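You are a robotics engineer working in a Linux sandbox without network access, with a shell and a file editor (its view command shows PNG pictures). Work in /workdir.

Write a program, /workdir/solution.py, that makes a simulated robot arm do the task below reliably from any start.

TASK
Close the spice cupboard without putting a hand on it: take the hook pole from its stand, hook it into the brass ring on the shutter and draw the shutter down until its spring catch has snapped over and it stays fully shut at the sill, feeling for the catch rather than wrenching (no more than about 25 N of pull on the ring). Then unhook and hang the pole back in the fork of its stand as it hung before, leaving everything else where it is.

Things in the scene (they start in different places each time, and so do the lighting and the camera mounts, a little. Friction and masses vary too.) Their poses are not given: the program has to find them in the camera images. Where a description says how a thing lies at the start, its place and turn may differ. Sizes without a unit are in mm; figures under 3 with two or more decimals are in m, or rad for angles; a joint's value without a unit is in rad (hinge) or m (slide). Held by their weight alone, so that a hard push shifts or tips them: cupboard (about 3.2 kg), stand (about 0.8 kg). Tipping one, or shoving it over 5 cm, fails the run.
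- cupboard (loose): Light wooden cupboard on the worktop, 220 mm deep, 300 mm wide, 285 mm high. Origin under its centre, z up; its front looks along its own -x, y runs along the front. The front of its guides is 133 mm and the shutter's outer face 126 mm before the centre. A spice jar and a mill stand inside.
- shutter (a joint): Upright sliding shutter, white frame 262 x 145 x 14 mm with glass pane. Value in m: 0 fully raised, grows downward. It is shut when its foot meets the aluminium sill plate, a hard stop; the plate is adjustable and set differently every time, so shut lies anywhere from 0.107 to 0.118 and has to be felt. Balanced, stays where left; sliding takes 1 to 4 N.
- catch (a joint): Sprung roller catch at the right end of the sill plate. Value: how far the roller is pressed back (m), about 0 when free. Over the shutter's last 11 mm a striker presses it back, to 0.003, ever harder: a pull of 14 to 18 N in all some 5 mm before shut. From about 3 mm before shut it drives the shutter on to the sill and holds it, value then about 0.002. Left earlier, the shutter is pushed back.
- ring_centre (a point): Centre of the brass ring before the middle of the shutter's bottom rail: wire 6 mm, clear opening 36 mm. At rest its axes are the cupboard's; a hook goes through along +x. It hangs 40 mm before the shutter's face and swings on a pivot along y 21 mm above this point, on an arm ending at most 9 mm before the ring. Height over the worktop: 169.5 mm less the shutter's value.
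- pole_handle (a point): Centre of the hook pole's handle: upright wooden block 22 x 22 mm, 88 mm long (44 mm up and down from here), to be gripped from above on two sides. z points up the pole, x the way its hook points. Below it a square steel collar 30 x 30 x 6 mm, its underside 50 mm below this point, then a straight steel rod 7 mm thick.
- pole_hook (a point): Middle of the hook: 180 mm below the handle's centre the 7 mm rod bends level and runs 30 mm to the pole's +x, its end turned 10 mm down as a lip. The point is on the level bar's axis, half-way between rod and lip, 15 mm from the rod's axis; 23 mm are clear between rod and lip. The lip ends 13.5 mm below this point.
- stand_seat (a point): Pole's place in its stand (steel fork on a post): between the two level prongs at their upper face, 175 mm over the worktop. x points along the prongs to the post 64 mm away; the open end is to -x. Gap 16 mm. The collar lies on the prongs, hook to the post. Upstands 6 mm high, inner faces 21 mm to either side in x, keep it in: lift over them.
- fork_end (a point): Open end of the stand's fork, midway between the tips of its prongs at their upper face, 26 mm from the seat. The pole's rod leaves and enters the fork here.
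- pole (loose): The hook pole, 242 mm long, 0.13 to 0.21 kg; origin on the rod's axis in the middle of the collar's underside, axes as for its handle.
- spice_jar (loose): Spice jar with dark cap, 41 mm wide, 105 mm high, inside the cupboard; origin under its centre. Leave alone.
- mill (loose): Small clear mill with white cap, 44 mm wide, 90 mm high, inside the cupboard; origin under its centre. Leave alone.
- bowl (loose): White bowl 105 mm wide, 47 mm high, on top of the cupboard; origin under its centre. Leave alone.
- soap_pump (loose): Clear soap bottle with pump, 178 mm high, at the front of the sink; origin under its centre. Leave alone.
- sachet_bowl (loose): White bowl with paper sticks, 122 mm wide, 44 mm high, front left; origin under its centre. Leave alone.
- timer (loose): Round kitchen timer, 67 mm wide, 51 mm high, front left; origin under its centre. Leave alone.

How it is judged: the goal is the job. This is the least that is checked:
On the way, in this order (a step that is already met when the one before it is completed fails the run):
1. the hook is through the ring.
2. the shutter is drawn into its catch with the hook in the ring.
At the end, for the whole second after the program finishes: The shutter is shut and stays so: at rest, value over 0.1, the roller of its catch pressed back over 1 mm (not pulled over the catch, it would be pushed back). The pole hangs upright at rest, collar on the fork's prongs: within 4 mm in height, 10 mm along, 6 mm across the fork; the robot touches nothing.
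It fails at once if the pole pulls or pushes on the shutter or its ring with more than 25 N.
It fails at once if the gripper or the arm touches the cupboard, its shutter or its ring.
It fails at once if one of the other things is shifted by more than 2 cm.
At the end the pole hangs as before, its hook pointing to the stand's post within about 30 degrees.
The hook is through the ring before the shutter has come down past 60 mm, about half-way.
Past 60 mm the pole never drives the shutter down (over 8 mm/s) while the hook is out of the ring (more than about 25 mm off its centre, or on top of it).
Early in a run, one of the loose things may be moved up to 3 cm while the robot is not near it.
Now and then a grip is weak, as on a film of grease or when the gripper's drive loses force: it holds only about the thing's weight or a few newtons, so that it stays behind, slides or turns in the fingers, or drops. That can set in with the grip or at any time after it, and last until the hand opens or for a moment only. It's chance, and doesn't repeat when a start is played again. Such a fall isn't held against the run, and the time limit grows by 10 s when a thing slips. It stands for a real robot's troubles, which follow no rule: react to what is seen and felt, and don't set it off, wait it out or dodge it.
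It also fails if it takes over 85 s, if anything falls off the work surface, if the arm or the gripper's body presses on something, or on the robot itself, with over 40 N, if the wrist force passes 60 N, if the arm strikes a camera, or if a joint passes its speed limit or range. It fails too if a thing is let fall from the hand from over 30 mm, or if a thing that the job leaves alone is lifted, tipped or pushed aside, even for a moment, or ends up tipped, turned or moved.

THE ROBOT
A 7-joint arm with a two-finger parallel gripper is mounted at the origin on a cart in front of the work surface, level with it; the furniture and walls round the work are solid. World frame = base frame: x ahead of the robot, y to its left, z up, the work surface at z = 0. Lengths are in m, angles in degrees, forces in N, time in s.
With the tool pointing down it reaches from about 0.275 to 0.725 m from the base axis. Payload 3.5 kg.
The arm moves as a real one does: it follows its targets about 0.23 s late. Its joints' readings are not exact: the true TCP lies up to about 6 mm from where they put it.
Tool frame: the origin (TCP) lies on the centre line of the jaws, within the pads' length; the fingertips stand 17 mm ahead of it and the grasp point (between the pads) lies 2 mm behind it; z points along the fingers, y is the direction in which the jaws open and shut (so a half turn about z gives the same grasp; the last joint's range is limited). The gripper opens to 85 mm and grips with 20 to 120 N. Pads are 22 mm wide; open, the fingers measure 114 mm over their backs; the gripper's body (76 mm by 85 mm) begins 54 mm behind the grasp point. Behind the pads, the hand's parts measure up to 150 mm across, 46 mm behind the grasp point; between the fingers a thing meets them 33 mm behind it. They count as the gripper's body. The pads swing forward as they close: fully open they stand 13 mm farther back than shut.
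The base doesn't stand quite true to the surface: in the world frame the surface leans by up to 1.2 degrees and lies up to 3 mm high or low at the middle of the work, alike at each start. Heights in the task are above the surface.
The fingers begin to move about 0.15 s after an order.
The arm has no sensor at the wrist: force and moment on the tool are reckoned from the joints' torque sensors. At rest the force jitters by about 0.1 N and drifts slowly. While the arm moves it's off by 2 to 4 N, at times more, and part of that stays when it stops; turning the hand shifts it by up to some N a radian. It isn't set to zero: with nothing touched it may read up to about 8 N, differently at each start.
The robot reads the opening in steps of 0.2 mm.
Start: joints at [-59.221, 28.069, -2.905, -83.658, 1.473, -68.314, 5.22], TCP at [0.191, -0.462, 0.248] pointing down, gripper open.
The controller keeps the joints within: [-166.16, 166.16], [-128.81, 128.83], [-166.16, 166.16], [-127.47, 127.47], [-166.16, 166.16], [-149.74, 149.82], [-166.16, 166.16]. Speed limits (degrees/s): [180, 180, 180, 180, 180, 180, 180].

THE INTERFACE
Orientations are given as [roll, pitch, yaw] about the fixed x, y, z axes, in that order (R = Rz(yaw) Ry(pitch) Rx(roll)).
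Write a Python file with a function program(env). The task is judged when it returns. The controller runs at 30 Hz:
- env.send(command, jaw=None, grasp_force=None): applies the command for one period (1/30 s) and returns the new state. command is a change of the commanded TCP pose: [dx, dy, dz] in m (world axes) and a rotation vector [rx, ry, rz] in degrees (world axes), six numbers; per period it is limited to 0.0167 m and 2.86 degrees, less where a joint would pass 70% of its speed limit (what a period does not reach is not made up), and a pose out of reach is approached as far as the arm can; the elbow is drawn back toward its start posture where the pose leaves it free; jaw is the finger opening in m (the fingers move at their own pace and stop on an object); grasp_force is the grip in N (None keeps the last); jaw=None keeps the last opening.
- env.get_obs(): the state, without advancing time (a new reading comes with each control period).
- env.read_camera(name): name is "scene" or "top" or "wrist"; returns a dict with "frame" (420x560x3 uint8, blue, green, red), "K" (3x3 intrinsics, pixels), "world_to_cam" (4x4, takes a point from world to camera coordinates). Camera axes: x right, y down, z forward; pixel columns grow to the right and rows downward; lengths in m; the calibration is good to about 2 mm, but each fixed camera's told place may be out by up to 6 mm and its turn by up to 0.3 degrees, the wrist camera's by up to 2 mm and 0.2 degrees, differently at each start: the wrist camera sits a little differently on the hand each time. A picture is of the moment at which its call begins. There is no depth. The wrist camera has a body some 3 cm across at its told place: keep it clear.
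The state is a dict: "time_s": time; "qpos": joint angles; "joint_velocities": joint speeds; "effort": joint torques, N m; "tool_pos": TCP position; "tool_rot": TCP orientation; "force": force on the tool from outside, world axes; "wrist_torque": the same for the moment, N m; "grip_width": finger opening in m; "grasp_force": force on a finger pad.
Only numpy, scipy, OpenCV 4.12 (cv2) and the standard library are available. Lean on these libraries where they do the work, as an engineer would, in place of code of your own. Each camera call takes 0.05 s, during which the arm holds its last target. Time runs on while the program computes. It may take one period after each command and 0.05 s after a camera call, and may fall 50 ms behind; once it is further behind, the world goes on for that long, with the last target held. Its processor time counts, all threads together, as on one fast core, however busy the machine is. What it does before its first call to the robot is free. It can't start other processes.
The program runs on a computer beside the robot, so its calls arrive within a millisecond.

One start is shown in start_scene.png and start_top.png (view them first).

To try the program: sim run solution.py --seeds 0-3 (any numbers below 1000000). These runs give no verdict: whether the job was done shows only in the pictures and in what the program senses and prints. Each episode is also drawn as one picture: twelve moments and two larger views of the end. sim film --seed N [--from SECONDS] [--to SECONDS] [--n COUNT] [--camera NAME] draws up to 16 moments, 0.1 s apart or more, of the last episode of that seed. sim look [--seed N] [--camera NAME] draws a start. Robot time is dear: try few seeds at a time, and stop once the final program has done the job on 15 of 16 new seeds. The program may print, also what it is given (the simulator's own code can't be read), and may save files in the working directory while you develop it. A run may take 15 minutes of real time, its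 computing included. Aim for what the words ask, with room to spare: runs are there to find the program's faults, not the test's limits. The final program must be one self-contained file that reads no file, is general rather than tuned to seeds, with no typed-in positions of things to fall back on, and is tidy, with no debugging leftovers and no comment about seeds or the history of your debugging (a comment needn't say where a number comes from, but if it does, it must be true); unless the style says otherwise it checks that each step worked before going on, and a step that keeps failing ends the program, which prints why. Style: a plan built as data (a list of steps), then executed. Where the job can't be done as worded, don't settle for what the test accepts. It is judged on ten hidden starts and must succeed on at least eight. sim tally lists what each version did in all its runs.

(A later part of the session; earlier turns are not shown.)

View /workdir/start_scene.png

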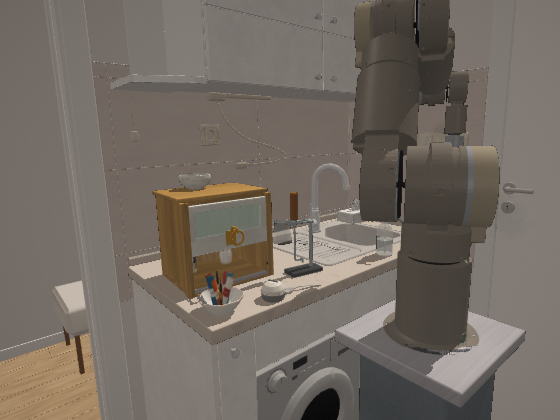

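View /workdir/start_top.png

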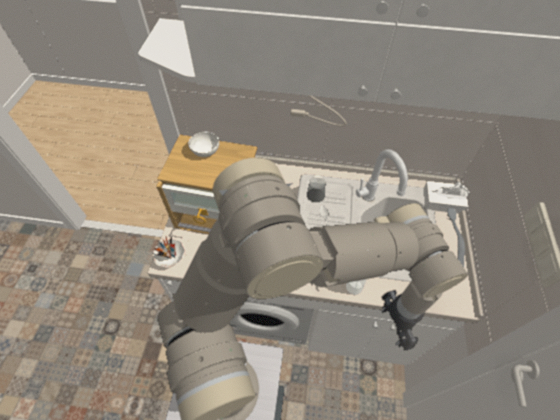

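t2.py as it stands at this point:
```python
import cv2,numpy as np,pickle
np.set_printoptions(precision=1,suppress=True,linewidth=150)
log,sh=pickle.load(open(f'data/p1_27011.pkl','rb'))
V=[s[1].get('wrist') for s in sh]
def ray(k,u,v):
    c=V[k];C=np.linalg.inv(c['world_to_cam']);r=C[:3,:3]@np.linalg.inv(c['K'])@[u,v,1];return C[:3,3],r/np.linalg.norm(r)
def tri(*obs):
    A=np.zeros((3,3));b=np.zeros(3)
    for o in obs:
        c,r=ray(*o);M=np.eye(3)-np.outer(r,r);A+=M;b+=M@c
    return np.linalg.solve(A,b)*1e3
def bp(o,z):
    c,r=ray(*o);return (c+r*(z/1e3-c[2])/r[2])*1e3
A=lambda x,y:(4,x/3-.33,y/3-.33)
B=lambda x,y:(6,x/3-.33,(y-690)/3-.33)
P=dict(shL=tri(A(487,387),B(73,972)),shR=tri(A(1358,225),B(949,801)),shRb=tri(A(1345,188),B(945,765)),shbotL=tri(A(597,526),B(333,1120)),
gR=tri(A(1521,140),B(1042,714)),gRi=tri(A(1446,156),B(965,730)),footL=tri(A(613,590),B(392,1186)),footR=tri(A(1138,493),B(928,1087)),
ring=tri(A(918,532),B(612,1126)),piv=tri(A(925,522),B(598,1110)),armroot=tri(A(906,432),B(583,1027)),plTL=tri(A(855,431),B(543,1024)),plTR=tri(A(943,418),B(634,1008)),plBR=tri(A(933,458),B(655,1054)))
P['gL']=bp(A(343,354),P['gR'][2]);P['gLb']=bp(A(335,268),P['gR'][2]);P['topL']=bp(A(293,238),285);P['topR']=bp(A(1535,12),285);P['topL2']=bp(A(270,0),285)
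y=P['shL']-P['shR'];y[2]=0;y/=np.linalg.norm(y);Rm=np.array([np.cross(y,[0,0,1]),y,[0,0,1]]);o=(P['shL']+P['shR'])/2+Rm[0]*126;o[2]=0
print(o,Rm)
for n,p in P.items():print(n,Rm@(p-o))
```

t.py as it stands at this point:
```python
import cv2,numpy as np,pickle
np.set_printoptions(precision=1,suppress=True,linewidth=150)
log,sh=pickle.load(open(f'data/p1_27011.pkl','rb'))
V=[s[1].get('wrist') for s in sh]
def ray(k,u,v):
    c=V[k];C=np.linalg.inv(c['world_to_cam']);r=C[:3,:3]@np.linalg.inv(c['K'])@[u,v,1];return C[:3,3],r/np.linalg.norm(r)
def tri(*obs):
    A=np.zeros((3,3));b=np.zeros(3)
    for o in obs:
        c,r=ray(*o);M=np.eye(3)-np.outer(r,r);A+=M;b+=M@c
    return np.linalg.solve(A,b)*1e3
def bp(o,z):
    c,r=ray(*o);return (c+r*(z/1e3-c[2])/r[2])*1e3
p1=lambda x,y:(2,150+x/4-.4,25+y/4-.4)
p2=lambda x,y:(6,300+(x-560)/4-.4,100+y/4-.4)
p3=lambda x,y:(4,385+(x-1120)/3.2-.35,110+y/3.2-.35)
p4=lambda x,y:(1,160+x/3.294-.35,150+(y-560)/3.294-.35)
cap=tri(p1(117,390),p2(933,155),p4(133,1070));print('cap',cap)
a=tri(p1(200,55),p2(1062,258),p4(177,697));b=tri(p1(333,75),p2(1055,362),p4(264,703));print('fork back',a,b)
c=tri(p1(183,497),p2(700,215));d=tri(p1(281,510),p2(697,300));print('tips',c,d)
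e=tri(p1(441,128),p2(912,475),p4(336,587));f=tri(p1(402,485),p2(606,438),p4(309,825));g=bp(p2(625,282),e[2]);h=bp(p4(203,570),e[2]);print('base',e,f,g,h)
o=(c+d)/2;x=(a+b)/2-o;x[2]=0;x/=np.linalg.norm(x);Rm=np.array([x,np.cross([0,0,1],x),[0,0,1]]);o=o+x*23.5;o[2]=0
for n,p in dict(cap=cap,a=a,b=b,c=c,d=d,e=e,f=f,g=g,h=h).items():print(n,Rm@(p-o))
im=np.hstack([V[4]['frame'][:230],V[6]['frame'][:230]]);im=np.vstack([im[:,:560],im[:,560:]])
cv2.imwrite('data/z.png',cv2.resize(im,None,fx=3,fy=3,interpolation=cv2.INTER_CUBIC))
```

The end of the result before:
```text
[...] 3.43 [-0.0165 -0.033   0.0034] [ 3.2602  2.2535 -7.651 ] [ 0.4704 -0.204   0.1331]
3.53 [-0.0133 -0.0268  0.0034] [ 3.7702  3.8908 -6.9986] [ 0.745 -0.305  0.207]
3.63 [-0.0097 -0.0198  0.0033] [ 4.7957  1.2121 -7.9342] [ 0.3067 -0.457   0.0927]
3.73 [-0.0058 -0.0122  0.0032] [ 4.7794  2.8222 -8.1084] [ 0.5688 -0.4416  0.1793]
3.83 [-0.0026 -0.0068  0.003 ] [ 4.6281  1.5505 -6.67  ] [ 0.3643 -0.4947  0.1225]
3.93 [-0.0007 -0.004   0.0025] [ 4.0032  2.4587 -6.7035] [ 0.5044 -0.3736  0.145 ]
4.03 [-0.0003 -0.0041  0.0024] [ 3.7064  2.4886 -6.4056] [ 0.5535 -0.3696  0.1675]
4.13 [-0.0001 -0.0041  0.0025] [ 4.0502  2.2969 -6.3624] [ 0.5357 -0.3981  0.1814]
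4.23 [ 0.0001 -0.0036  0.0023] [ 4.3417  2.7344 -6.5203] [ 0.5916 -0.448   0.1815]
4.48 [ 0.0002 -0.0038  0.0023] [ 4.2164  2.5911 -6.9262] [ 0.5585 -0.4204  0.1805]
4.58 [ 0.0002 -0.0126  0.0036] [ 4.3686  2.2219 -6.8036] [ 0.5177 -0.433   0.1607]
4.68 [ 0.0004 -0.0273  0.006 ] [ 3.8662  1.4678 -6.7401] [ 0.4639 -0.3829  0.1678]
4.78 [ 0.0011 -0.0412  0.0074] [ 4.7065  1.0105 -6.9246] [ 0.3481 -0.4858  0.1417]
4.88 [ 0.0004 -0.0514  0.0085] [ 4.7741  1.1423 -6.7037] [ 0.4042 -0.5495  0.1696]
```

```bash
cd /workdir; cat > part1.py <<'E'
"""Close the spice cupboard with the hook pole, then hang the pole back in its stand.

Things are found by colour in a first survey, then located by fitting the edges of simple
models to wrist-camera pictures just before they are used.  The job itself is PLAN, a list
of steps at the end of this file.  Poses are 4x4 matrices; units are m, degrees, N and s.
"""
import itertools
from collections import namedtuple

import cv2
import numpy as np
from scipy.ndimage import gaussian_filter1d, maximum_filter1d
from scipy.spatial.transform import Rotation

cv2.setNumThreads(1)
MM = 1e-3


class StepFailed(Exception):
    """A step's check did not hold; the message says why."""


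# ---------------------------------------------------------------- poses

def pose(x=0.0, y=0.0, z=0.0, roll=0.0, pitch=0.0, yaw=0.0):
    T = np.eye(4)
    T[:3, :3] = Rotation.from_euler("xyz", [roll, pitch, yaw], degrees=True).as_matrix()
    T[:3, 3] = x, y, z
    return T


def apply(T, points):
    return np.asarray(points) @ T[:3, :3].T + T[:3, 3]


def turn_of(T):
    """Rotation vector of a pose, in degrees."""
    return Rotation.from_matrix(T[:3, :3]).as_rotvec(degrees=True)


def yaw_of(T):
    return np.degrees(np.arctan2(T[1, 0], T[0, 0]))


def shifted(T, offset):
    """The pose moved along the world's axes."""
    return pose(*offset) @ T


def grid(*axes):
    return np.stack(np.meshgrid(*axes, indexing="ij"), -1).reshape(-1, len(axes))


def span(half, step):
    n = round(half / step)
    return np.arange(-n, n + 1) * step


def unit(v):
    return v / (np.linalg.norm(v, axis=-1, keepdims=True) + 1e-12)


# ---------------------------------------------------------------- models

class Model:
    """A rigid thing as points on its edges and as boxes that hide what is behind them.

    Given in mm: boxes as (x0, x1, y0, y1, z0, z1), tubes as (start, end, radius) and
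    hoops as (centre, axis index, radius, wire radius).
    """

    def __init__(self, boxes=(), tubes=(), hoops=(), open_ended=()):
        self.rows, solids = [], []
        for box in (*boxes, *open_ended):
            sides = np.reshape(box, (3, 2))
            solids.append(sides + [0.4, -0.4])
            for a, b in itertools.combinations(itertools.product(*sides), 2):
                differs = np.not_equal(a, b)
                if differs.sum() == 1 and (box in boxes or differs[2]):
                    self._add_line(a, b, 0)
        for a, b, radius in tubes:
            solids.append(np.c_[np.minimum(a, b) - 0.6 * radius, np.maximum(a, b) + 0.6 * radius])
            self._add_line(a, b, radius)
        for centre, axis, radius, wire in hoops:
            for angle in np.linspace(0, 2 * np.pi, 32, endpoint=False):
                c, s = np.cos(angle), np.sin(angle)
                self._add(centre + radius * np.roll([0, c, s], axis), np.roll([0, -s, c], axis), wire)
        rows = np.array(self.rows)
        self.points, self.tangents, self.radii = rows[:, :3] * MM, rows[:, 3:6], rows[:, 6:] * MM
        self.solids = np.array(solids) * MM

    def _add(self, point, tangent, radius):
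        self.rows += [[*point, *tangent, side] for side in {radius, -radius}]

    def _add_line(self, a, b, radius):
        along = np.subtract(b, a)
        count = min(int(np.linalg.norm(along) / 3.5), 24)
        for k in range(count):
            self._add(a + along * (k + 0.5) / count, unit(along), radius)

    def hides(self, T, points, eye):
        """Which of the world points this model, placed at T, hides from the eye."""
        to_model = np.linalg.inv(T)
        start = apply(to_model, points)
        ray = apply(to_model, eye) - start + 1e-12
        t0 = (self.solids[:, :, 0] - start[:, None]) / ray[:, None]
        t1 = (self.solids[:, :, 1] - start[:, None]) / ray[:, None]
        enter, leave = np.minimum(t0, t1).max(2), np.maximum(t0, t1).min(2)
        return ((enter < leave) & (leave > 0) & (enter < 1)).any(1)


# Origin under the collar: collar, handle; rod, bar, lip; brass cap.
POLE = Model(boxes=[(-15, 15, -15, 15, 0, 6), (-10.5, 10.5, -10.5, 10.5, 6, 93)],
             tubes=[((0, 0, 0), (0, 0, -130), 3.5), ((0, 0, -130), (30, 0, -130), 3.5),
                    ((30, 0, -130), (30, 0, -140), 3.5)],
             hoops=[((0, 0, 98), 2, 9, 0)])
# Origin at the seat: prongs, their bridge, foot; post.
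STAND = Model(boxes=[(-26, 70, 8, 14, -5, 0), (-26, 70, -14, -8, -5, 0), (58, 70, -14, 14, -5, 0),
                     (-25, 95, -30, 30, -175, -165)],
              tubes=[((64, 0, -165), (64, 0, -8), 5)])
# Origin at the ring's centre: frame; the ring's arm; ring; the stretch of the guides that
# is beside the shutter however far down it is.
SHUTTER = Model(boxes=[(40, 54, -131, 131, -46, 99)],
                tubes=[((2, 0, 21), (36, 0, 21), 4)],
                hoops=[((0, 0, 0), 0, 21, 3)],
                open_ended=[(33, 38, 125, 147, -50, 100), (33, 38, -147, -125, -50, 100)])
# Origin at the TCP: a finger from the face of its pad outward, and the gripper's body.
FINGER = Model(boxes=[(-14, 14, -1, 20, -25, 19), (-22, 22, 0, 50, -90, -18)])
HAND_BODY = Model(boxes=[(-40, 40, -75, 75, -125, -88)])

SEAT_HEIGHT = 0.175
CAP_TOP = np.array([0, 0, 0.098])
HANDLE_AXIS = grid([0], [0], [0.03, 0.05, 0.07])
HOOP = [(0, 0.021 * np.cos(a), 0.021 * np.sin(a)) for a in np.arange(10) * np.pi / 5]
RING_BRASS = np.r_[HOOP, grid([0.01, 0.02, 0.03], [0], [0.021])]


# ---------------------------------------------------------------- vision

class View:
    """A picture in logarithmic colour, where shadows leave the hue alone."""

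    def __init__(self, shot, screens=()):
        self.P = shot["K"] @ shot["world_to_cam"][:3]
        self.eye = np.linalg.inv(shot["world_to_cam"])[:3, 3]
        self.screens = list(screens)
        b, g, r = cv2.split(cv2.log(cv2.GaussianBlur(np.float32(shot["frame"]), (0, 0), 0.6) + 8))
        self.warmth, self.yellow = r - b, 2 * g - r - b
        self.colour = cv2.merge([(b + g + r) / 3, self.warmth, self.yellow])

    def project(self, points):
        h = points @ self.P[:, :3].T + self.P[:, 3]
        return h[..., :2] / h[..., 2:], h[..., 2]

    def stands_out(self, channel, points, size):
        """How much the channel stands out, at each world point, in spots narrower than size px."""
        spots = cv2.morphologyEx(cv2.blur(channel, (3, 3)), cv2.MORPH_TOPHAT, np.ones((size, size)))
        spots = np.pad(cv2.GaussianBlur(spots, (0, 0), 2), 1)
        u, v = np.moveaxis(self.project(points)[0] + 1.5, -1, 0).astype(int)
        return spots[v.clip(0, spots.shape[0] - 1), u.clip(0, spots.shape[1] - 1)]


PROFILE_STEP = 0.5
PROFILE = span(14, PROFILE_STEP)


def edge_profiles(model, T, view, others):
    """Look for image edges across each visible edge point of the model placed at T.

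    Returns how far each point moves across its edge (px) for a change of T in T's own axes
    (m, rad), and the edge strength (0 to 1) at each offset in PROFILE.
    """
    points, tangents = apply(T, model.points), model.tangents @ T[:3, :3].T
    points = points + model.radii * unit(np.cross(tangents, points - view.eye))
    uv, depth = view.project(points)
    seen = (depth > 0.03) & (uv > 4).all(1) & (uv < np.array(view.warmth.shape[::-1]) - 5).all(1)
    for screen, place in [(model, T), *others, *view.screens]:
        seen[seen] = ~screen.hides(place, points[seen], view.eye)
    if not seen.any():
        return np.zeros((0, 6)), np.zeros((0, len(PROFILE)))
    points, tangents, uv, depth = points[seen], tangents[seen], uv[seen], depth[seen]

    to_px = (view.P[:2, :3] - uv[:, :, None] * view.P[2, :3]) / depth[:, None, None]
    along = unit(np.einsum("nij,nj->ni", to_px, tangents))
    across = along[:, ::-1] * [1, -1]
    pull = np.einsum("ni,nij->nj", across, to_px)
    jacobian = np.c_[pull @ T[:3, :3], np.cross(points - T[:3, 3], pull) @ T[:3, :3]]

    line = uv[:, None] + across[:, None] * PROFILE[:, None]
    colours = np.mean([cv2.remap(view.colour, np.float32(line + k * along[:, None]), None,
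                                 cv2.INTER_LINEAR, borderMode=cv2.BORDER_REPLICATE)
                       for k in (-1.5, 0, 1.5)], 0)
    slope = np.linalg.norm(gaussian_filter1d(colours, 1.0, axis=1, order=1), axis=2) / PROFILE_STEP
    crest = slope == maximum_filter1d(slope, 3, axis=1)
    return jacobian, crest * slope ** 2 / (slope ** 2 + 0.05 ** 2)


def all_profiles(model, T, views, others):
    return [np.concatenate(part) for part in zip(*(edge_profiles(model, T, v, others) for v in views))]


def search(model, starts, views, shifts, others=()):
    """The pose that best lies on image edges, of all starts moved by all shifts (own axes)."""
    best = []
    for T in starts:
        jacobian, strength = all_profiles(model, T, views, others)
        soft = gaussian_filter1d(strength, 2.5, axis=1)
        soft -= soft.mean(1, keepdims=True)
        index = np.rint((jacobian[:, :3] @ shifts.T - PROFILE[0]) / PROFILE_STEP).astype(int)
        score = np.take_along_axis(soft, index.clip(0, len(PROFILE) - 1), 1).sum(0)
        best.append((score.max(), T @ pose(*shifts[score.argmax()])))
    return max(best, key=lambda entry: entry[0])[1]


def refine(model, T, views, prior, slack, others=()):
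    """Pull the model on to the nearest image edges, keeping near the prior pose.

    slack is how far the prior may be out (mm and degrees, own axes).  Returns the pose and
    the share of the model's visible edge points that lie on an image edge.
    """
    stiffness = np.diag(1 / np.r_[np.multiply(slack[:3], MM), np.radians(slack[3:])] ** 2)
    for reach in (2.5, 1.5, 1.0):
        jacobian, strength = all_profiles(model, T, views, others)
        if len(jacobian) < 20:
            return T, 0.0
        to_prior = np.linalg.inv(T) @ prior
        to_prior = np.r_[to_prior[:3, 3], np.radians(turn_of(to_prior))]
        step = np.zeros(6)
        for _ in range(5):
            near = strength * np.exp(-0.5 * ((PROFILE - (jacobian @ step)[:, None]) / reach) ** 2)
            total = near.sum(1) + 1e-9
            weighted = jacobian.T * (0.25 * total / (total + 0.3))
            step = np.linalg.solve(weighted @ jacobian + stiffness,
                                   weighted @ (near @ PROFILE / total) + stiffness @ to_prior)
        T = T @ pose(*step[:3], *np.degrees(step[3:]))
    return T, float(np.mean(near.max(1) > 0.25))
E
cat > part2.py <<'E'


def within_reach(step, heights):
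    places = grid(np.arange(0.25, 0.73, step), span(0.5, step), heights)
    return places[np.hypot(places[:, 0], places[:, 1]) < 0.73]


def find_ring(views, overview):
    """Rough pose of the ring: where every picture shows brass in its shape."""
    def best(places, yaw):
        points = places[:, None] + apply(pose(yaw=yaw), RING_BRASS)
        score = np.prod([v.stands_out(v.yellow, points, 21).mean(1) for v in (*views, overview)], 0)
        return score.max(), pose(*places[score.argmax()], yaw=yaw)

    rough = best(within_reach(0.008, np.arange(0.1, 0.18, 0.01)), 0)[1]
    nearby = rough[:3, 3] + grid(*[span(0.015, 0.003)] * 3)
    rough = max((best(nearby, yaw) for yaw in span(40, 20)), key=lambda entry: entry[0])[1]
    starts = [pose(*rough[:3, 3], yaw=yaw) for yaw in span(45, 3)]
    return search(SHUTTER, starts, views, grid(*[span(0.006, 0.003)] * 3))


def find_stand(views, overview):
    """Rough pose of the stand's seat: under a brass cap on a brown handle."""
    places = within_reach(0.003, [SEAT_HEIGHT])
    score = np.prod([v.stands_out(v.yellow, places + CAP_TOP, 41) for v in views], 0)
    score *= overview.stands_out(overview.warmth, places[:, None] + HANDLE_AXIS, 15).mean(1) + 0.1
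    starts = [pose(*places[score.argmax()], yaw=yaw) for yaw in np.arange(0, 360, 6)]
    return search(STAND, starts, views, grid(*[span(0.008, 0.002)] * 2, [0]), [(POLE, starts[0])])
E
cat > viz.py <<'E'
def overlay(frame,view,items,z=2):
    im=cv2.resize(frame,None,fx=z,fy=z,interpolation=cv2.INTER_CUBIC)
    for k,(m,T) in enumerate(items):
        p,t=apply(T,m.points),m.tangents@T[:3,:3].T
        p=p+m.radii*unit(np.cross(t,p-view.eye))
        ok=np.ones(len(p),bool)
        for s,pl in [*items,*view.screens]: ok&=~s.hides(pl,p,view.eye)
        uv,d=view.project(p)
        for u,v in uv[ok&(d>0.02)]:
            cv2.circle(im,(int(((u+.5)*z-.5)*16),int(((v+.5)*z-.5)*16)),14,[(0,255,0),(255,0,255),(255,255,0)][k%3],-1,cv2.LINE_AA,4)
    return im
def screens(o):
    T=pose(*o['tool_pos'],*o['tool_rot']);w=o['grip_width']/2
    return [(HAND_BODY,T),(FINGER,T@pose(y=w)),(FINGER,T@pose(y=-w,yaw=180))]
def show(T): return "%s %s"%((T[:3,3]*1e3).round(1),Rotation.from_matrix(T[:3,:3]).as_euler('xyz',degrees=True).round(1))
E
cat > t.py <<'E'
import pickle,time
for f in('part1.py','part2.py','viz.py'):exec(open(f).read())
np.set_printoptions(suppress=True)
out=[]
for t in('27011','858'):
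    log,sh=pickle.load(open(f'data/p1_{t}.pkl','rb'))
    t0=time.process_time()
    V={k:View(sh[k][1]['wrist'],screens(sh[k][0])) for k in range(1,7)};S=View(sh[0][1]['scene']);print('views',time.process_time()-t0);t0=time.process_time()
    r=find_ring([V[4],V[6]],S);print(show(r),time.process_time()-t0);t0=time.process_time()
    s=find_stand([V[2],V[6]],S);print(show(s),time.process_time()-t0);t0=time.process_time()
    for ks in([4,6],[3],[4],[5],[6],[2]):
        R_,q=refine(SHUTTER,r,[V[k] for k in ks],r,[20,20,20,1,1,10]);print('ring',ks,show(R_),round(q,2))
        if len(ks)>1:R0=R_
    print(time.process_time()-t0)
    for ks in([1,2,6],[1],[2],[6]):
        S_,q=refine(STAND,s,[V[k] for k in ks],s,[20,20,4,1,1,10],[(POLE,s)]);print('stand',ks,show(S_),round(q,2))
        P_=search(POLE,[S_],[V[k] for k in ks],grid(*[span(.006,.002)]*2,[0]),[(STAND,S_)])
        P_,q=refine(POLE,P_,[V[k] for k in ks],S_,[5,5,1,1,1,5],[(STAND,S_)]);print('   pole',ks,show(P_),round(q,2))
        if len(ks)>1:S0,P0=S_,P_
    out.append(np.hstack([overlay(sh[k][1]['wrist']['frame'],V[k],[(SHUTTER,R0),(STAND,S0),(POLE,P0)])[:560,a:a+b] for k,a,b in((6,0,1000),(2,0,700))]))
cv2.imwrite('data/z.png',np.vstack(out))
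E
python3 t.py
```

View /workdir/data/z.png

```text
views 0.030002110000000082
[506.1 151.4 130. ] [ 0.  0. 12.] 0.33597666000000004
[470.4 -14.4 175. ] [  0.   0. -96.] 0.34873914000000017
ring [4, 6] [506.7 152.1 131.1] [-0.6 -1.1 10.7] 0.8
ring [3] [507.6 150.9 135.4] [-0.7 -1.7 10.6] 0.89
ring [4] [506.8 152.3 128.9] [-0.3 -0.9 10.8] 0.87
ring [5] [508.6 151.1 125.4] [ 0.1 -0.6 10.7] 0.77
ring [6] [507.6 152.1 130.5] [-0.9 -0.9 10.4] 0.81
ring [2] [516.1 151.8 116.2] [-0.7 -0.2 13.7] 0.84
0.06004666999999997
stand [1, 2, 6] [471.6 -14.8 171.9] [  1.2  -0.1 -97.5] 0.81
   pole [1, 2, 6] [472.8 -15.  173.9] [   1.3   -0.6 -103.1] 0.73
stand [1] [472.3 -14.9 173.1] [  1.3  -0.  -97.8] 0.89
   pole [1] [473.8 -13.1 173.2] [   1.4    0.1 -104.1] 0.9
stand [2] [471.6 -13.7 173.7] [  1.1  -0.1 -97.6] 0.94
   pole [2] [473.5 -14.3 173.1] [  1.5  -0.3 -99.6] 0.93
stand [6] [468.9 -15.8 172.4] [  0.7   0.1 -97.7] 0.95
   pole [6] [470.  -16.8 171.9] [  0.8  -0.7 -98.6] 0.79
views 0.0412988700000001
[481.  80. 125.] [0. 0. 0.] 0.30552862000000003
[428.7 -62.8 175. ] [  0.   0. -96.] 0.3200903100000003
ring [4, 6] [482.9  81.5 122.2] [-0.4 -1.  -0.8] 0.81
ring [3] [486.2  80.9 124.9] [-0.5 -1.2 -0.9] 0.98
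ring [4] [481.8  81.9 122.8] [-0.2 -0.9 -0.6] 0.87
ring [5] [483.4  80.4 122.4] [-0.4 -1.  -0.7] 0.81
ring [6] [484.1  80.9 121. ] [-0.3 -0.9 -0.8] 0.82
ring [2] [482.1  80.6 126.5] [0.8 1.  0.6] 0.7
0.06380642000000014
stand [1, 2, 6] [428.3 -63.7 171.6] [  0.7  -0.1 -96.3] 0.83
   pole [1, 2, 6] [424.7 -64.1 171.6] [ -0.2  -0.6 -92.5] 0.7
stand [1] [428.  -63.8 174.1] [  1.2  -0.2 -96.2] 0.92
   pole [1] [427.  -63.4 173.7] [  1.1   0.2 -94.3] 0.92
stand [2] [427.7 -63.7 174.3] [  0.8   0.3 -96.3] 0.87
   pole [2] [426.3 -64.  173.6] [  1.3  -0.8 -92.5] 0.94
stand [6] [423.1 -62.1 173.5] [  0.9  -0.1 -96.5] 0.83
   pole [6] [422.  -63.6 173.2] [  1.   -0.9 -91.6] 0.85
```

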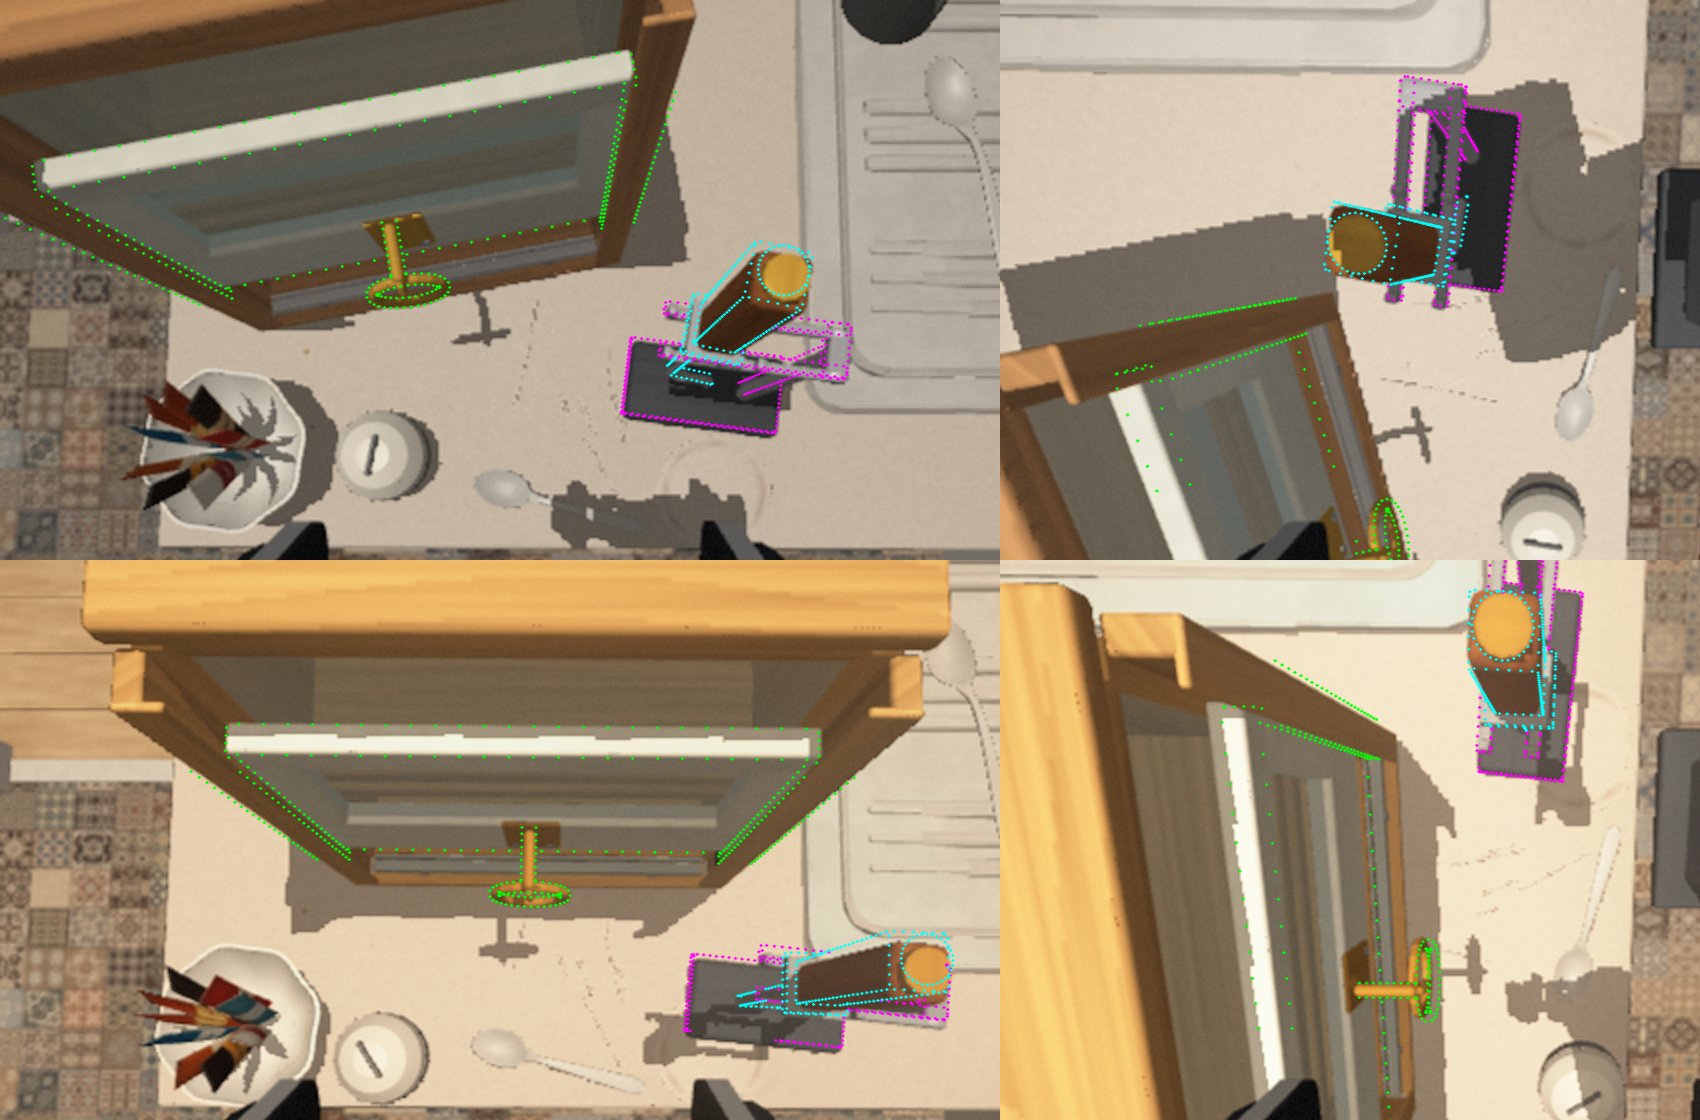

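```bash
cd /workdir; cat > t2.py <<'E'
import pickle,time
for f in('part1.py','part2.py','viz.py'):exec(open(f).read())
np.set_printoptions(suppress=True)
D=[]
for t in('27011','858'):
    log,sh=pickle.load(open(f'data/p1_{t}.pkl','rb'))
    V={k:View(sh[k][1]['wrist'],screens(sh[k][0])) for k in range(1,7)};S=View(sh[0][1]['scene'])
    r=find_ring([V[4],V[6]],S);r,_=refine(SHUTTER,r,[V[4],V[6]],r,[20,20,20,1,1,10])
    s=find_stand([V[2],V[6]],S);s,_=refine(STAND,s,[V[1],V[2]],s,[20,20,4,1,1,10],[(POLE,s)]);D.append((V,r,s))
def sc(m,T,vs,oth=()):
    J,st=all_profiles(m,T,vs,oth);return (st*np.exp(-.5*(PROFILE/.8)**2)).max(1).mean()
def opt(mk,p,ev):
    best=ev(mk(p))
    for step in(2,1,.5):
        for k in p:
            for sg in(1,-1):
                while True:
                    q=dict(p);q[k]+=sg*step;e=ev(mk(q))
                    if e>best+1e-3:best,p=e,q
                    else:break
        print(round(best,3),p)
    return p
mk=lambda p:Model(boxes=[(40,54,-131,131,p['top']-145,p['top'])],tubes=[((2,0,21),(36,0,21),p['r'])],hoops=[((0,0,0),0,21,3)],open_ended=[(33,p['gx'],p['gi'],p['go'],-50,100),(33,p['gx'],-p['go'],-p['gi'],-50,100)])
def ev(m,pr=False):
    e=[]
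    for V,r,s in D:
        for ks in([4,6],[3],[4],[5],[6]):
            vs=[V[k] for k in ks];T,q=refine(m,r,vs,r,[20,20,20,1,1,10]);e.append(sc(m,T,vs))
            if pr:print(ks,show(T),q)
    return np.mean(e)
p=opt(mk,dict(go=144,gi=125,top=99,r=4,gx=37),ev);ev(mk(p),True)
RG=Model(tubes=[((2,0,21),(36,0,21),4)],hoops=[((0,0,0),0,21,3)])
for V,r,s in D:
    for ks in([4,6],[3,4,5,6]):print('ring only',show(refine(RG,r,[V[k] for k in ks],r,[20,20,20,.1,.1,.1])[0]))
mk=lambda p:Model(boxes=[(-26,p['e'],8,p['w'],-p['t'],0),(-26,p['e'],-p['w'],-8,-p['t'],0),(p['b'],p['e'],-p['w'],p['w'],-p['t'],0),(p['x0'],p['x1'],-p['y'],p['y'],-175,p['z'])],tubes=[((64,0,-165),(64,0,-8),p['r'])])
def ev(m,pr=False):
    e=[]
    for V,r,s in D:
        for ks in([1,2],[1],[2],[6],[4]):
            vs=[V[k] for k in ks];T,q=refine(m,s,vs,s,[20,20,4,1,1,10],[(POLE,s)]);e.append(sc(m,T,vs,[(POLE,T)]))
            if pr:print(ks,show(T),q)
    return np.mean(e)
p=opt(mk,dict(e=70,w=14,t=5,b=58,x0=-25,x1=95,y=30,z=-165,r=5),ev);ev(mk(p),True)
E
python3 t2.py
```

```text
0.644 {'go': 144, 'gi': 125, 'top': 99, 'r': 4, 'gx': 37}
0.649 {'go': 144, 'gi': 126, 'top': 100, 'r': 4, 'gx': 37}
0.678 {'go': 145.0, 'gi': 126, 'top': 100, 'r': 4, 'gx': 36.5}
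[4, 6] [507.2 152.4 129.1] [-0.6 -1.  10.7] 0.921092564491654
[3] [508.6 152.  132.9] [-1.  -1.7 10.4] 0.91701244813278
[4] [506.6 152.6 128.3] [-0.4 -0.9 11. ] 0.9515151515151515
[5] [508.  151.5 128.9] [-0.5 -0.9 10.8] 0.8162544169611308
[6] [507.3 151.9 130.3] [-0.8 -1.1 10.5] 0.8996960486322189
[4, 6] [483.   81.6 121.2] [-0.6 -1.  -0.9] 0.8922610015174507
[3] [486.6  81.1 123.2] [-0.5 -1.2 -1. ] 0.9661016949152542
[4] [481.9  81.7 121.8] [-0.3 -1.  -0.5] 0.9090909090909091
[5] [483.   80.7 124. ] [-0.4 -1.3 -0.6] 0.8213058419243986
[6] [483.3  80.8 122.2] [-0.5 -1.2 -0.8] 0.8666666666666667
ring only [506.5 152.5 130.2] [-0.6 -1.1 10.7]
ring only [506.8 152.3 132.5] [-0.6 -1.1 10.7]
ring only [482.3  80.7 122.6] [-0.4 -1.  -0.8]
ring only [482.7  80.7 125.1] [-0.4 -1.  -0.8]
0.683 {'e': 68, 'w': 14, 't': 3, 'b': 58, 'x0': -25, 'x1': 93, 'y': 30, 'z': -165, 'r': 7}
0.725 {'e': 69, 'w': 14, 't': 2, 'b': 58, 'x0': -25, 'x1': 95, 'y': 31, 'z': -166, 'r': 6}
0.735 {'e': 69, 'w': 14.5, 't': 1.5, 'b': 57.5, 'x0': -25.5, 'x1': 95, 'y': 31, 'z': -166.5, 'r': 6}
[1, 2] [472.1 -15.2 170.2] [  1.4   0.2 -97.7] 0.9205834683954619
[1] [472.6 -15.  169.1] [  1.4   0.2 -97.9] 0.8974358974358975
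[2] [472.  -15.7 169.7] [  1.3   0.3 -97.6] 0.9442622950819672
[6] [469.  -17.5 170.2] [  0.9   0.3 -97.6] 0.9743589743589743
[4] [468.6 -20.3 167. ] [  0.7   0.6 -97.6] 0.9051094890510949
[1, 2] [428.  -64.6 169.6] [  1.1   0.1 -96.2] 0.9175704989154013
[1] [428.1 -64.7 169.5] [  1.2   0.1 -96.3] 0.9479553903345725
[2] [427.6 -63.9 172. ] [  1.1   0.  -96.1] 0.9067357512953368
[6] [423.  -64.1 172. ] [  0.9   0.3 -96. ] 0.9547738693467337
[4] [421.5 -65.1 173.4] [  0.8   0.5 -95.9] 0.8170731707317073
```

```bash
cd /workdir; python3 - <<'E'
s=open('part1.py').read()
s=s.replace("""(-26, 70, 8, 14, -5, 0), (-26, 70, -14, -8, -5, 0), (58, 70, -14, 14, -5, 0),
                     (-25, 95, -30, 30, -175, -165)],
              tubes=[((64, 0, -165), (64, 0, -8), 5)])""","""(-26, 70, 8, 14, -4, 0), (-26, 70, -14, -8, -4, 0), (58, 70, -14, 14, -4, 0),
                     (-25, 95, -30, 30, -175, -166)],
              tubes=[((64, 0, -166), (64, 0, -8), 6)])""")
s=s.replace("-131, 131, -46, 99)","-131, 131, -45, 100)").replace("(33, 38, 125, 147, -50, 100), (33, 38, -147, -125, -50, 100)","(33, 37, 126, 145, -50, 100), (33, 37, -145, -126, -50, 100)")
s=s.replace('''        return ((enter < leave) & (leave > 0) & (enter < 1)).any(1)
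''','''        return ((enter < leave) & (leave > 0) & (enter < 1)).any(1)

    def distance(self, T, points):
        """Distance of world points from this model placed at T."""
        p = apply(np.linalg.inv(T), points)[..., None, :]
        return np.linalg.norm(p - p.clip(self.solids[:, :, 0], self.solids[:, :, 1]), axis=-1).min(-1)
''')
s=s.replace('''# Origin at the TCP''','''# Origin at the ring's centre: the room taken by the cupboard and by the ring with its arm.
CUPBOARD = Model(boxes=[(33, 280, -150, 150, -200, 300), (-9, 40, -24, 24, -30, 30)])
# Origin at the TCP''')
open('part1.py','w').write(s)
E
cat > part3.py <<'E'


# ---------------------------------------------------------------- motion

RATE = 30
HOOK_LEVER = 0.37


def curve(start, goal, via=None):
    """Path from start to goal as a function of 0..1, bent toward the point via."""
    a, c = start[:3, 3], goal[:3, 3]
    b = (a + c) / 2 if via is None else via
    turn = Rotation.from_matrix(goal[:3, :3] @ start[:3, :3].T).as_rotvec()

    def at(s):
        T = np.eye(4)
        T[:3, :3] = cv2.Rodrigues(turn * s)[0] @ start[:3, :3]
        T[:3, 3] = (1 - s) ** 2 * a + 2 * s * (1 - s) * b + s ** 2 * c
        return T
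    return at


class Arm:
    def __init__(self, env):
        self.env = env
        self.state = env.get_obs()
        self.target = self.pose
        self.readings = deque(maxlen=RATE)

    @property
    def pose(self):
        return pose(*self.state["tool_pos"], *self.state["tool_rot"])

    def force(self, count=3):
        """Mean of the last force readings, bias included."""
        return np.mean(list(self.readings)[-count:], 0)

    def tick(self, target=None, **jaws):
        target = self.target if target is None else target
        turn = turn_of(target @ np.linalg.inv(self.target))
        self.state = self.env.send(np.r_[target[:3, 3] - self.target[:3, 3], turn], **jaws)
        self.target = target
        self.readings.append(self.state["force"])

    def wait(self, seconds):
        for _ in range(round(seconds * RATE)):
            self.tick()

    def follow(self, path, speed, turn_speed=70, stop=None):
        """Run along a path, easing in and out; returns False if stop() ended it early."""
        samples = [path(s) for s in np.linspace(0, 1, 7)]
        length = np.linalg.norm(np.diff([T[:3, 3] for T in samples], axis=0), axis=1).sum()
        angle = np.linalg.norm(turn_of(samples[-1] @ np.linalg.inv(samples[0])))
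        cruise = max(1, round(RATE * max(length / speed, angle / turn_speed)))
        pace = np.convolve(np.ones(cruise), np.hanning(int(np.clip(speed * 80, 5, 16))))
        for s in np.cumsum(pace) / pace.sum():
            if stop and stop():
                return False
            self.tick(path(s))
        return True

    def settle(self):
        """Wait until the arm stands, and take where it stands as its target."""
        self.wait(0.3)
        for _ in range(RATE):
            before = self.state["tool_pos"]
            self.wait(2 / RATE)
            if np.linalg.norm(self.state["tool_pos"] - before) < 0.15 * MM:
                break
        self.target = self.pose

    def move(self, goal, speed=0.2, stop=None):
        done = self.follow(curve(self.target, goal), speed, stop=stop)
        self.settle()
        return done

    def jaws(self, width, force=None):
        self.tick(jaw=width, grasp_force=force)
        self.wait(0.3)
        for _ in range(2 * RATE):
            before = self.state["grip_width"]
            self.wait(0.1)
            if abs(self.state["grip_width"] - before) < 0.3 * MM:
                break

    def look(self):
        """A wrist picture that knows where the hand blocks its sight."""
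        T, half = self.pose, self.state["grip_width"] / 2
        screens = [(HAND_BODY, T), (FINGER, T @ pose(y=half)), (FINGER, T @ pose(y=-half, yaw=180))]
        return View(self.env.read_camera("wrist"), screens)


# ---------------------------------------------------------------- the job

DOWN = pose(roll=180)
GRASP = pose(z=0.0685, roll=180)     # the TCP in the pole's frame: cap 5 mm short of the palm
OPENING, GRIP_FORCE = 0.048, 80
SURVEY = [pose(0.35, y, 0.38, pitch=-20) @ DOWN for y in (-0.02, 0.14)]
LIFT, FORK_EXIT = 0.012, 0.044
BAR_DEPTH = 0.130
POLE_OUTLINE = np.r_[grid([0], [0], np.arange(-0.13, 0.1, 0.02)), grid([0.015, 0.03], [0], [-0.135]),
                     grid([0], [-0.035, 0.035], [0.06, 0.09])]


def check(condition, complaint):
    if not condition:
        raise StepFailed(complaint)


class Job:
    def __init__(self, env):
        self.env, self.arm = env, Arm(env)
        self.ring = self.seat = self.pole = None
        self.grip = np.linalg.inv(GRASP)

    # -- looking

    def held_pole(self):
        return self.arm.pose @ self.grip

    def locate(self, model, guess, views, radius, slack, others=()):
        starts = [guess @ pose(x, y) for x, y in grid(*[span(radius, 0.015)] * 2)]
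        T = search(model, starts, views, grid(*[span(0.008, 0.002)] * 2, [0]), others)
        T, match = refine(model, T, views, guess, slack, others)
        DBG('locate', model, T, guess, match, views)
        return T, match

    def see_grip(self, view):
        tool = self.arm.pose
        starts = [tool @ pose(pitch=pitch) @ pose(z=z) @ np.linalg.inv(GRASP)
                  for pitch in span(21, 3) for z in (0, 0.012, 0.024, 0.036)]
        T = search(POLE, starts, [view], grid(span(0.004, 0.001), span(0.002, 0.001), span(0.006, 0.002)))
        T, match = refine(POLE, T, [view], T, [3, 2, 4, 0.5, 2, 1])
        DBG('grip', POLE, T, tool @ self.grip, match, [view])
        self.grip = np.linalg.inv(tool) @ T

    # -- moving the pole

    def move_pole(self, goal, speed, stop=None):
        return self.arm.move(goal @ np.linalg.inv(self.grip), speed, stop)

    def carry(self, goal):
        start = self.arm.target @ self.grip

        def cost(path):
            points = np.array([apply(path(s), POLE_OUTLINE) for s in np.linspace(0, 1, 16)])
            gap = np.minimum(STAND.distance(self.seat, points), CUPBOARD.distance(self.ring, points))
            length = np.linalg.norm(np.diff(points[:, 0], axis=0), axis=1).sum()
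            return length + np.mean(np.exp(-gap.min(1) / 0.01)) * 3

        middle = (start[:3, 3] + goal[:3, 3]) / 2
        bends = grid(span(0.08, 0.02), span(0.04, 0.04), [0])
        path = min((curve(start, goal, middle + bend) for bend in bends), key=cost)
        to_tool = np.linalg.inv(self.grip)
        self.arm.follow(lambda s: path(s) @ to_tool, 0.12, 60)
        self.arm.settle()

    def before_ring(self, distance, height=0.005):
        return self.ring @ pose(x=-distance, z=height + BAR_DEPTH)

    # -- steps

    def survey(self):
        arm = self.arm
        overview = View(self.env.read_camera("scene"))
        arm.tick(jaw=0.085)
        rise = arm.target[:3, 3].copy()
        rise[2] = SURVEY[0][2, 3] + 0.05
        arm.follow(curve(arm.target, SURVEY[0], rise), 0.25)
        arm.settle()
        views = [arm.look()]
        arm.move(SURVEY[1])
        views.append(arm.look())
        ring = find_ring(views, overview)
        self.ring, match = refine(SHUTTER, ring, views, ring, [20, 20, 20, 1, 1, 10])
        DBG('ring', SHUTTER, self.ring, ring, match, views)
        seat = find_stand(views, overview)
        self.seat, match = refine(STAND, seat, views, seat, [20, 20, 3, 1, 1, 10], [(POLE, seat)])
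        DBG('seat', STAND, self.seat, seat, match, views)

    def sight_pole(self):
        arm = self.arm
        arm.tick(jaw=OPENING)
        views = []
        for x, y in ((-0.03, -0.04), (0, 0)):
            arm.move(self.seat @ pose(x, y, 0.085) @ GRASP)
            views.append(arm.look())
        self.seat, match = self.locate(STAND, self.seat, views, 0.03, [30, 30, 3, 1, 1, 10])
        self.pole, match = self.locate(POLE, self.seat, views, 0, [5, 4, 3, 1, 1, 8], [(STAND, self.seat)])

    def grasp(self):
        arm = self.arm
        arm.move(self.pole @ pose(z=0.05) @ GRASP, 0.1)
        arm.move(self.pole @ GRASP, 0.08)
        arm.jaws(0, GRIP_FORCE)
        print('width', arm.state['grip_width'], arm.state['grasp_force'])
        self.see_grip(arm.look())

    def lift(self):
        self.move_pole(self.seat @ pose(z=LIFT), 0.04)
        self.see_grip(self.arm.look())

    def leave_fork(self):
        self.move_pole(self.seat @ pose(x=-FORK_EXIT, z=LIFT), 0.06)

    def go_to_ring(self):
        self.carry(self.before_ring(0.085))
        view = self.arm.look()
        self.see_grip(view)
        self.ring, match = self.locate(SHUTTER, self.ring, [view], 0.03, [30, 30, 3, 0.5, 0.5, 5], [(POLE, self.held_pole())])

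    def aim(self):
        self.move_pole(self.before_ring(0.052), 0.06)
        view = self.arm.look()
        self.see_grip(view)
        self.ring, match = self.locate(SHUTTER, self.ring, [view], 0, [5, 5, 3, 0.5, 0.5, 2], [(POLE, self.held_pole())])

    def hook_in(self):
        self.move_pole(self.before_ring(0.018), 0.04)
        view = self.arm.look()
        self.see_grip(view)
        self.locate(SHUTTER, self.ring, [view], 0, [5, 5, 3, 0.5, 0.5, 2], [(POLE, self.held_pole())])

    def draw(self):
        arm = self.arm
        self.move_pole(self.before_ring(0.018, -0.006), 0.02)
        self.zero = arm.force(5)[2]
        down = self.ring[2, 3] - (0.1695 - 0.088)
        self.move_pole(self.before_ring(0.018, -0.0145 - down), 0.025, stop=lambda: arm.force()[2] - self.zero > 12)
        view = self.arm.look()
        self.see_grip(view)
        self.ring, _ = self.locate(SHUTTER, self.ring @ pose(z=-down), [view], 0, [5, 5, 5, 0.5, 0.5, 2], [(POLE, self.held_pole())])

    def latch(self):
        arm = self.arm
        peak, snapped = 0, False
        for _ in range(int(0.04 / 0.004 * RATE)):
            arm.tick(shifted(arm.target, -self.ring[:3, 2] * 0.004 / RATE))
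            pull = arm.force(2)[2] - self.zero
            peak = max(peak, pull)
            snapped = snapped or (peak > 9 and pull < peak - 5)
            if pull > 20 or (snapped and pull > 14):
                break
        print('peak', peak, snapped)
        arm.wait(0.5)
        self.ring = self.ring @ pose(z=(np.linalg.inv(self.ring) @ self.held_pole())[2, 3] - BAR_DEPTH + 0.0145)

    def unhook(self):
        self.arm.move(shifted(self.arm.target, self.ring[:3, 2] * 0.019), 0.04)
        view = self.arm.look()
        self.see_grip(view)
        self.ring, _ = self.locate(SHUTTER, self.ring, [view], 0, [5, 5, 3, 0.5, 0.5, 2], [(POLE, self.held_pole())])
        self.move_pole(self.before_ring(0.052), 0.04)
        view = self.arm.look()
        self.ring, _ = self.locate(SHUTTER, self.ring, [view], 0, [5, 5, 3, 0.5, 0.5, 2], [(POLE, self.held_pole())])
        self.move_pole(self.before_ring(0.056, 0.05), 0.08)

    def go_to_stand(self):
        self.carry(self.seat @ pose(x=-FORK_EXIT, z=LIFT))
        view = self.arm.look()
        self.see_grip(view)
        self.seat, _ = self.locate(STAND, self.seat, [view], 0, [5, 5, 1, 0.5, 0.5, 2], [(POLE, self.held_pole())])

    def hang(self):
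        arm = self.arm
        self.move_pole(self.seat @ pose(z=LIFT), 0.05)
        self.move_pole(self.seat @ pose(z=0.006), 0.02)
        zero = arm.force(5)[2]
        self.move_pole(self.seat @ pose(z=-0.006), 0.005, stop=lambda: arm.force()[2] - zero > 4)
        print('touch', (np.linalg.inv(self.seat) @ self.held_pole())[:3, 3], arm.force()[2] - zero)

    def let_go(self):
        arm = self.arm
        arm.jaws(OPENING)
        arm.move(shifted(arm.target, [0, 0, 0.08]), 0.12)
        self.locate(POLE, self.seat, [arm.look()], 0, [5, 4, 3, 1, 1, 8], [(STAND, self.seat)])


PLAN = [Job.survey, Job.sight_pole, Job.grasp, Job.lift, Job.leave_fork, Job.go_to_ring, Job.aim, Job.hook_in,
        Job.draw, Job.latch, Job.unhook, Job.go_to_stand, Job.hang, Job.let_go]


def program(env):
    job = Job(env)
    for step in PLAN:
        print('%.2f' % env.get_obs()['time_s'], step.__name__)
        step(job)
E
sed -i 's/from collections import namedtuple/from collections import deque, namedtuple/' part1.py
cat > devtail.py <<'E'

import pickle as _pk, os as _os
_fits=[];_obs=[];_shots=[]
_names={id(POLE):'POLE',id(STAND):'STAND',id(SHUTTER):'SHUTTER'}
def _show(T): return "%s %s"%((T[:3,3]*1e3).round(1),Rotation.from_matrix(T[:3,:3]).as_euler('xyz',degrees=True).round(1))
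def DBG(tag,model,T,guess,match,views):
    print('   %.1f'%_obs[-1]['time_s'],tag,_names[id(model)],_show(T),'d',_show(np.linalg.inv(guess)@T),'m %.2f'%match)
    _fits.append((len(_shots)-1,_names[id(model)],T,match))
class _Env:
    def __init__(s,e):s.e=e
    def get_obs(s):return s.e.get_obs()
    def send(s,c,**k):
        o=s.e.send(c,**k);_obs.append(dict(o,cmd=np.array(c)));return o
    def read_camera(s,n):
        c=s.e.read_camera(n);_shots.append((n,s.e.get_obs(),c));return c
_program=program
def program(env):
    np.set_printoptions(suppress=True,precision=4,linewidth=200)
    tag="%d"%(abs(env.get_obs()['force'][0])*1e4)
    try:_program(_Env(env))
    finally:
        _pk.dump((_obs,_shots,_fits),open(f"/workdir/data/r_{tag}.pkl","wb"));print('log',tag)
E
cat part1.py part2.py part3.py devtail.py > dev.py; sim run dev.py --seeds 0
```

```text
seed 0: ran (50.72 s, 2.13 s of it while the program computed)
  peaks (forces smoothed over 0.04 s; joint_speed as a share of its limit): {'wrist_N': 17.82, 'joint_speed': 0.31}
  printed:
    0.00 survey
       5.3 ring SHUTTER [508.1 150.7 130.3] [-0.1 -1.3 11.4] d [-1.1  2.   3.3] [-0.1 -1.3 -0.6] m 0.76
       5.3 seat STAND [470.5 -17.4 169. ] [  0.7   0.2 -97.8] d [ 1.9  2.7 -6. ] [ 0.7  0.2 -1.8] m 0.95
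    6.04 sight_pole
       9.9 locate STAND [471.9 -14.7 173.6] [  1.3   0.  -97.8] d [-2.8  1.1  4.6] [ 0.6 -0.2 -0. ] m 0.80
       9.9 locate POLE [473.7 -13.6 171.8] [   1.4    0.1 -100.5] d [-1.4  1.6 -1.9] [ 0.1  0.  -2.7] m 0.79
    10.11 grasp
    width 0.021082 78.74545454978943
       13.1 grip POLE [473.6 -13.3 170.7] [   1.6    0.2 -100.5] d [-0.2 -0.3 -1.1] [ 0.2  0.1 -0. ] m 0.86
    13.32 lift
       14.3 grip POLE [471.6 -14.4 184.5] [  1.2   0.  -97.9] d [-0.2  0.1 -0.6] [ 0.  0. -0.] m 0.88
    14.49 leave_fork
    16.06 go_to_ring
       18.7 grip POLE [422. 133. 264.] [-0.1 -1.3 11.2] d [0.4 0.  0.6] [ 0.  -0.1 -0.1] m 0.94
       18.7 locate SHUTTER [508.2 151.3 128.5] [-0.4 -0.9 10.7] d [ 0.2  0.5 -1.7] [-0.3  0.4 -0.7] m 0.89
    19.01 aim
       20.4 grip POLE [455.  142.  262.4] [-0.4 -0.9 10.8] d [-0.1  0.  -0.3] [-0. -0.  0.] m 0.87
       20.4 locate SHUTTER [507.9 151.  128.8] [-0.3 -0.7 10.8] d [-0.4 -0.2  0.3] [0.  0.2 0.1] m 0.89
    20.59 hook_in
       22.2 grip POLE [488.7 147.5 263.6] [-0.3 -0.7 11. ] d [-0.1  0.  -0.1] [ 0.1 -0.   0.2] m 0.87
       22.2 locate SHUTTER [508.2 151.  128.9] [-0.3 -0.9 10.7] d [ 0.3 -0.1  0.1] [ 0.  -0.2 -0. ] m 0.92
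    22.41 draw
       26.2 grip POLE [489.4 147.9 197.4] [-0.3 -0.6 10.8] d [ 0.1 -0.   0.6] [-0.   0.1  0. ] m 0.88
       26.2 locate SHUTTER [508.8 150.3  87.2] [-0.3 -0.9 10.7] d [ 0.2 -0.6  5.7] [ 0.  -0.2 -0. ] m 0.90
    26.36 latch
    peak 14.63953663311326 True
    35.12 unhook
       36.3 grip POLE [489.5 147.8 182.4] [-0.4 -0.7 10.6] d [ 0.  -0.1 -0.4] [-0.1 -0.1 -0.2] m 0.88
       36.3 locate SHUTTER [509.4 150.   56.5] [-0.3 -0.9 10.7] d [ 0.1 -0.2  5.6] [ 0.  -0.1 -0. ] m 0.82
       38.0 locate SHUTTER [509.  150.1  57.1] [-0.3 -0.7 10.8] d [-0.4  0.1  0.6] [0.  0.2 0.1] m 0.87
    39.36 go_to_stand
       42.1 grip POLE [477.7  29.3 185.8] [  1.2   0.  -97.8] d [-0.2 -0.  -0.3] [-0. -0. -0.] m 0.86
       42.1 locate STAND [471.4 -14.6 174.1] [  1.2  -0.1 -97.6] d [-0.1 -0.6  0.5] [-0.  -0.1  0.2] m 0.93
    42.31 hang
    touch [ 0.0002  0.0009 -0.0041] 15.650349413085088
    47.27 let_go
       49.3 locate POLE [472.7 -15.6 171.3] [  1.5  -0.2 -97.5] d [ 0.9  1.5 -2.8] [ 0.2 -0.   0.1] m 0.95
    log 27011
seed 0 drawn, picture: /workdir/pics/film_4_0.png
1 run
```

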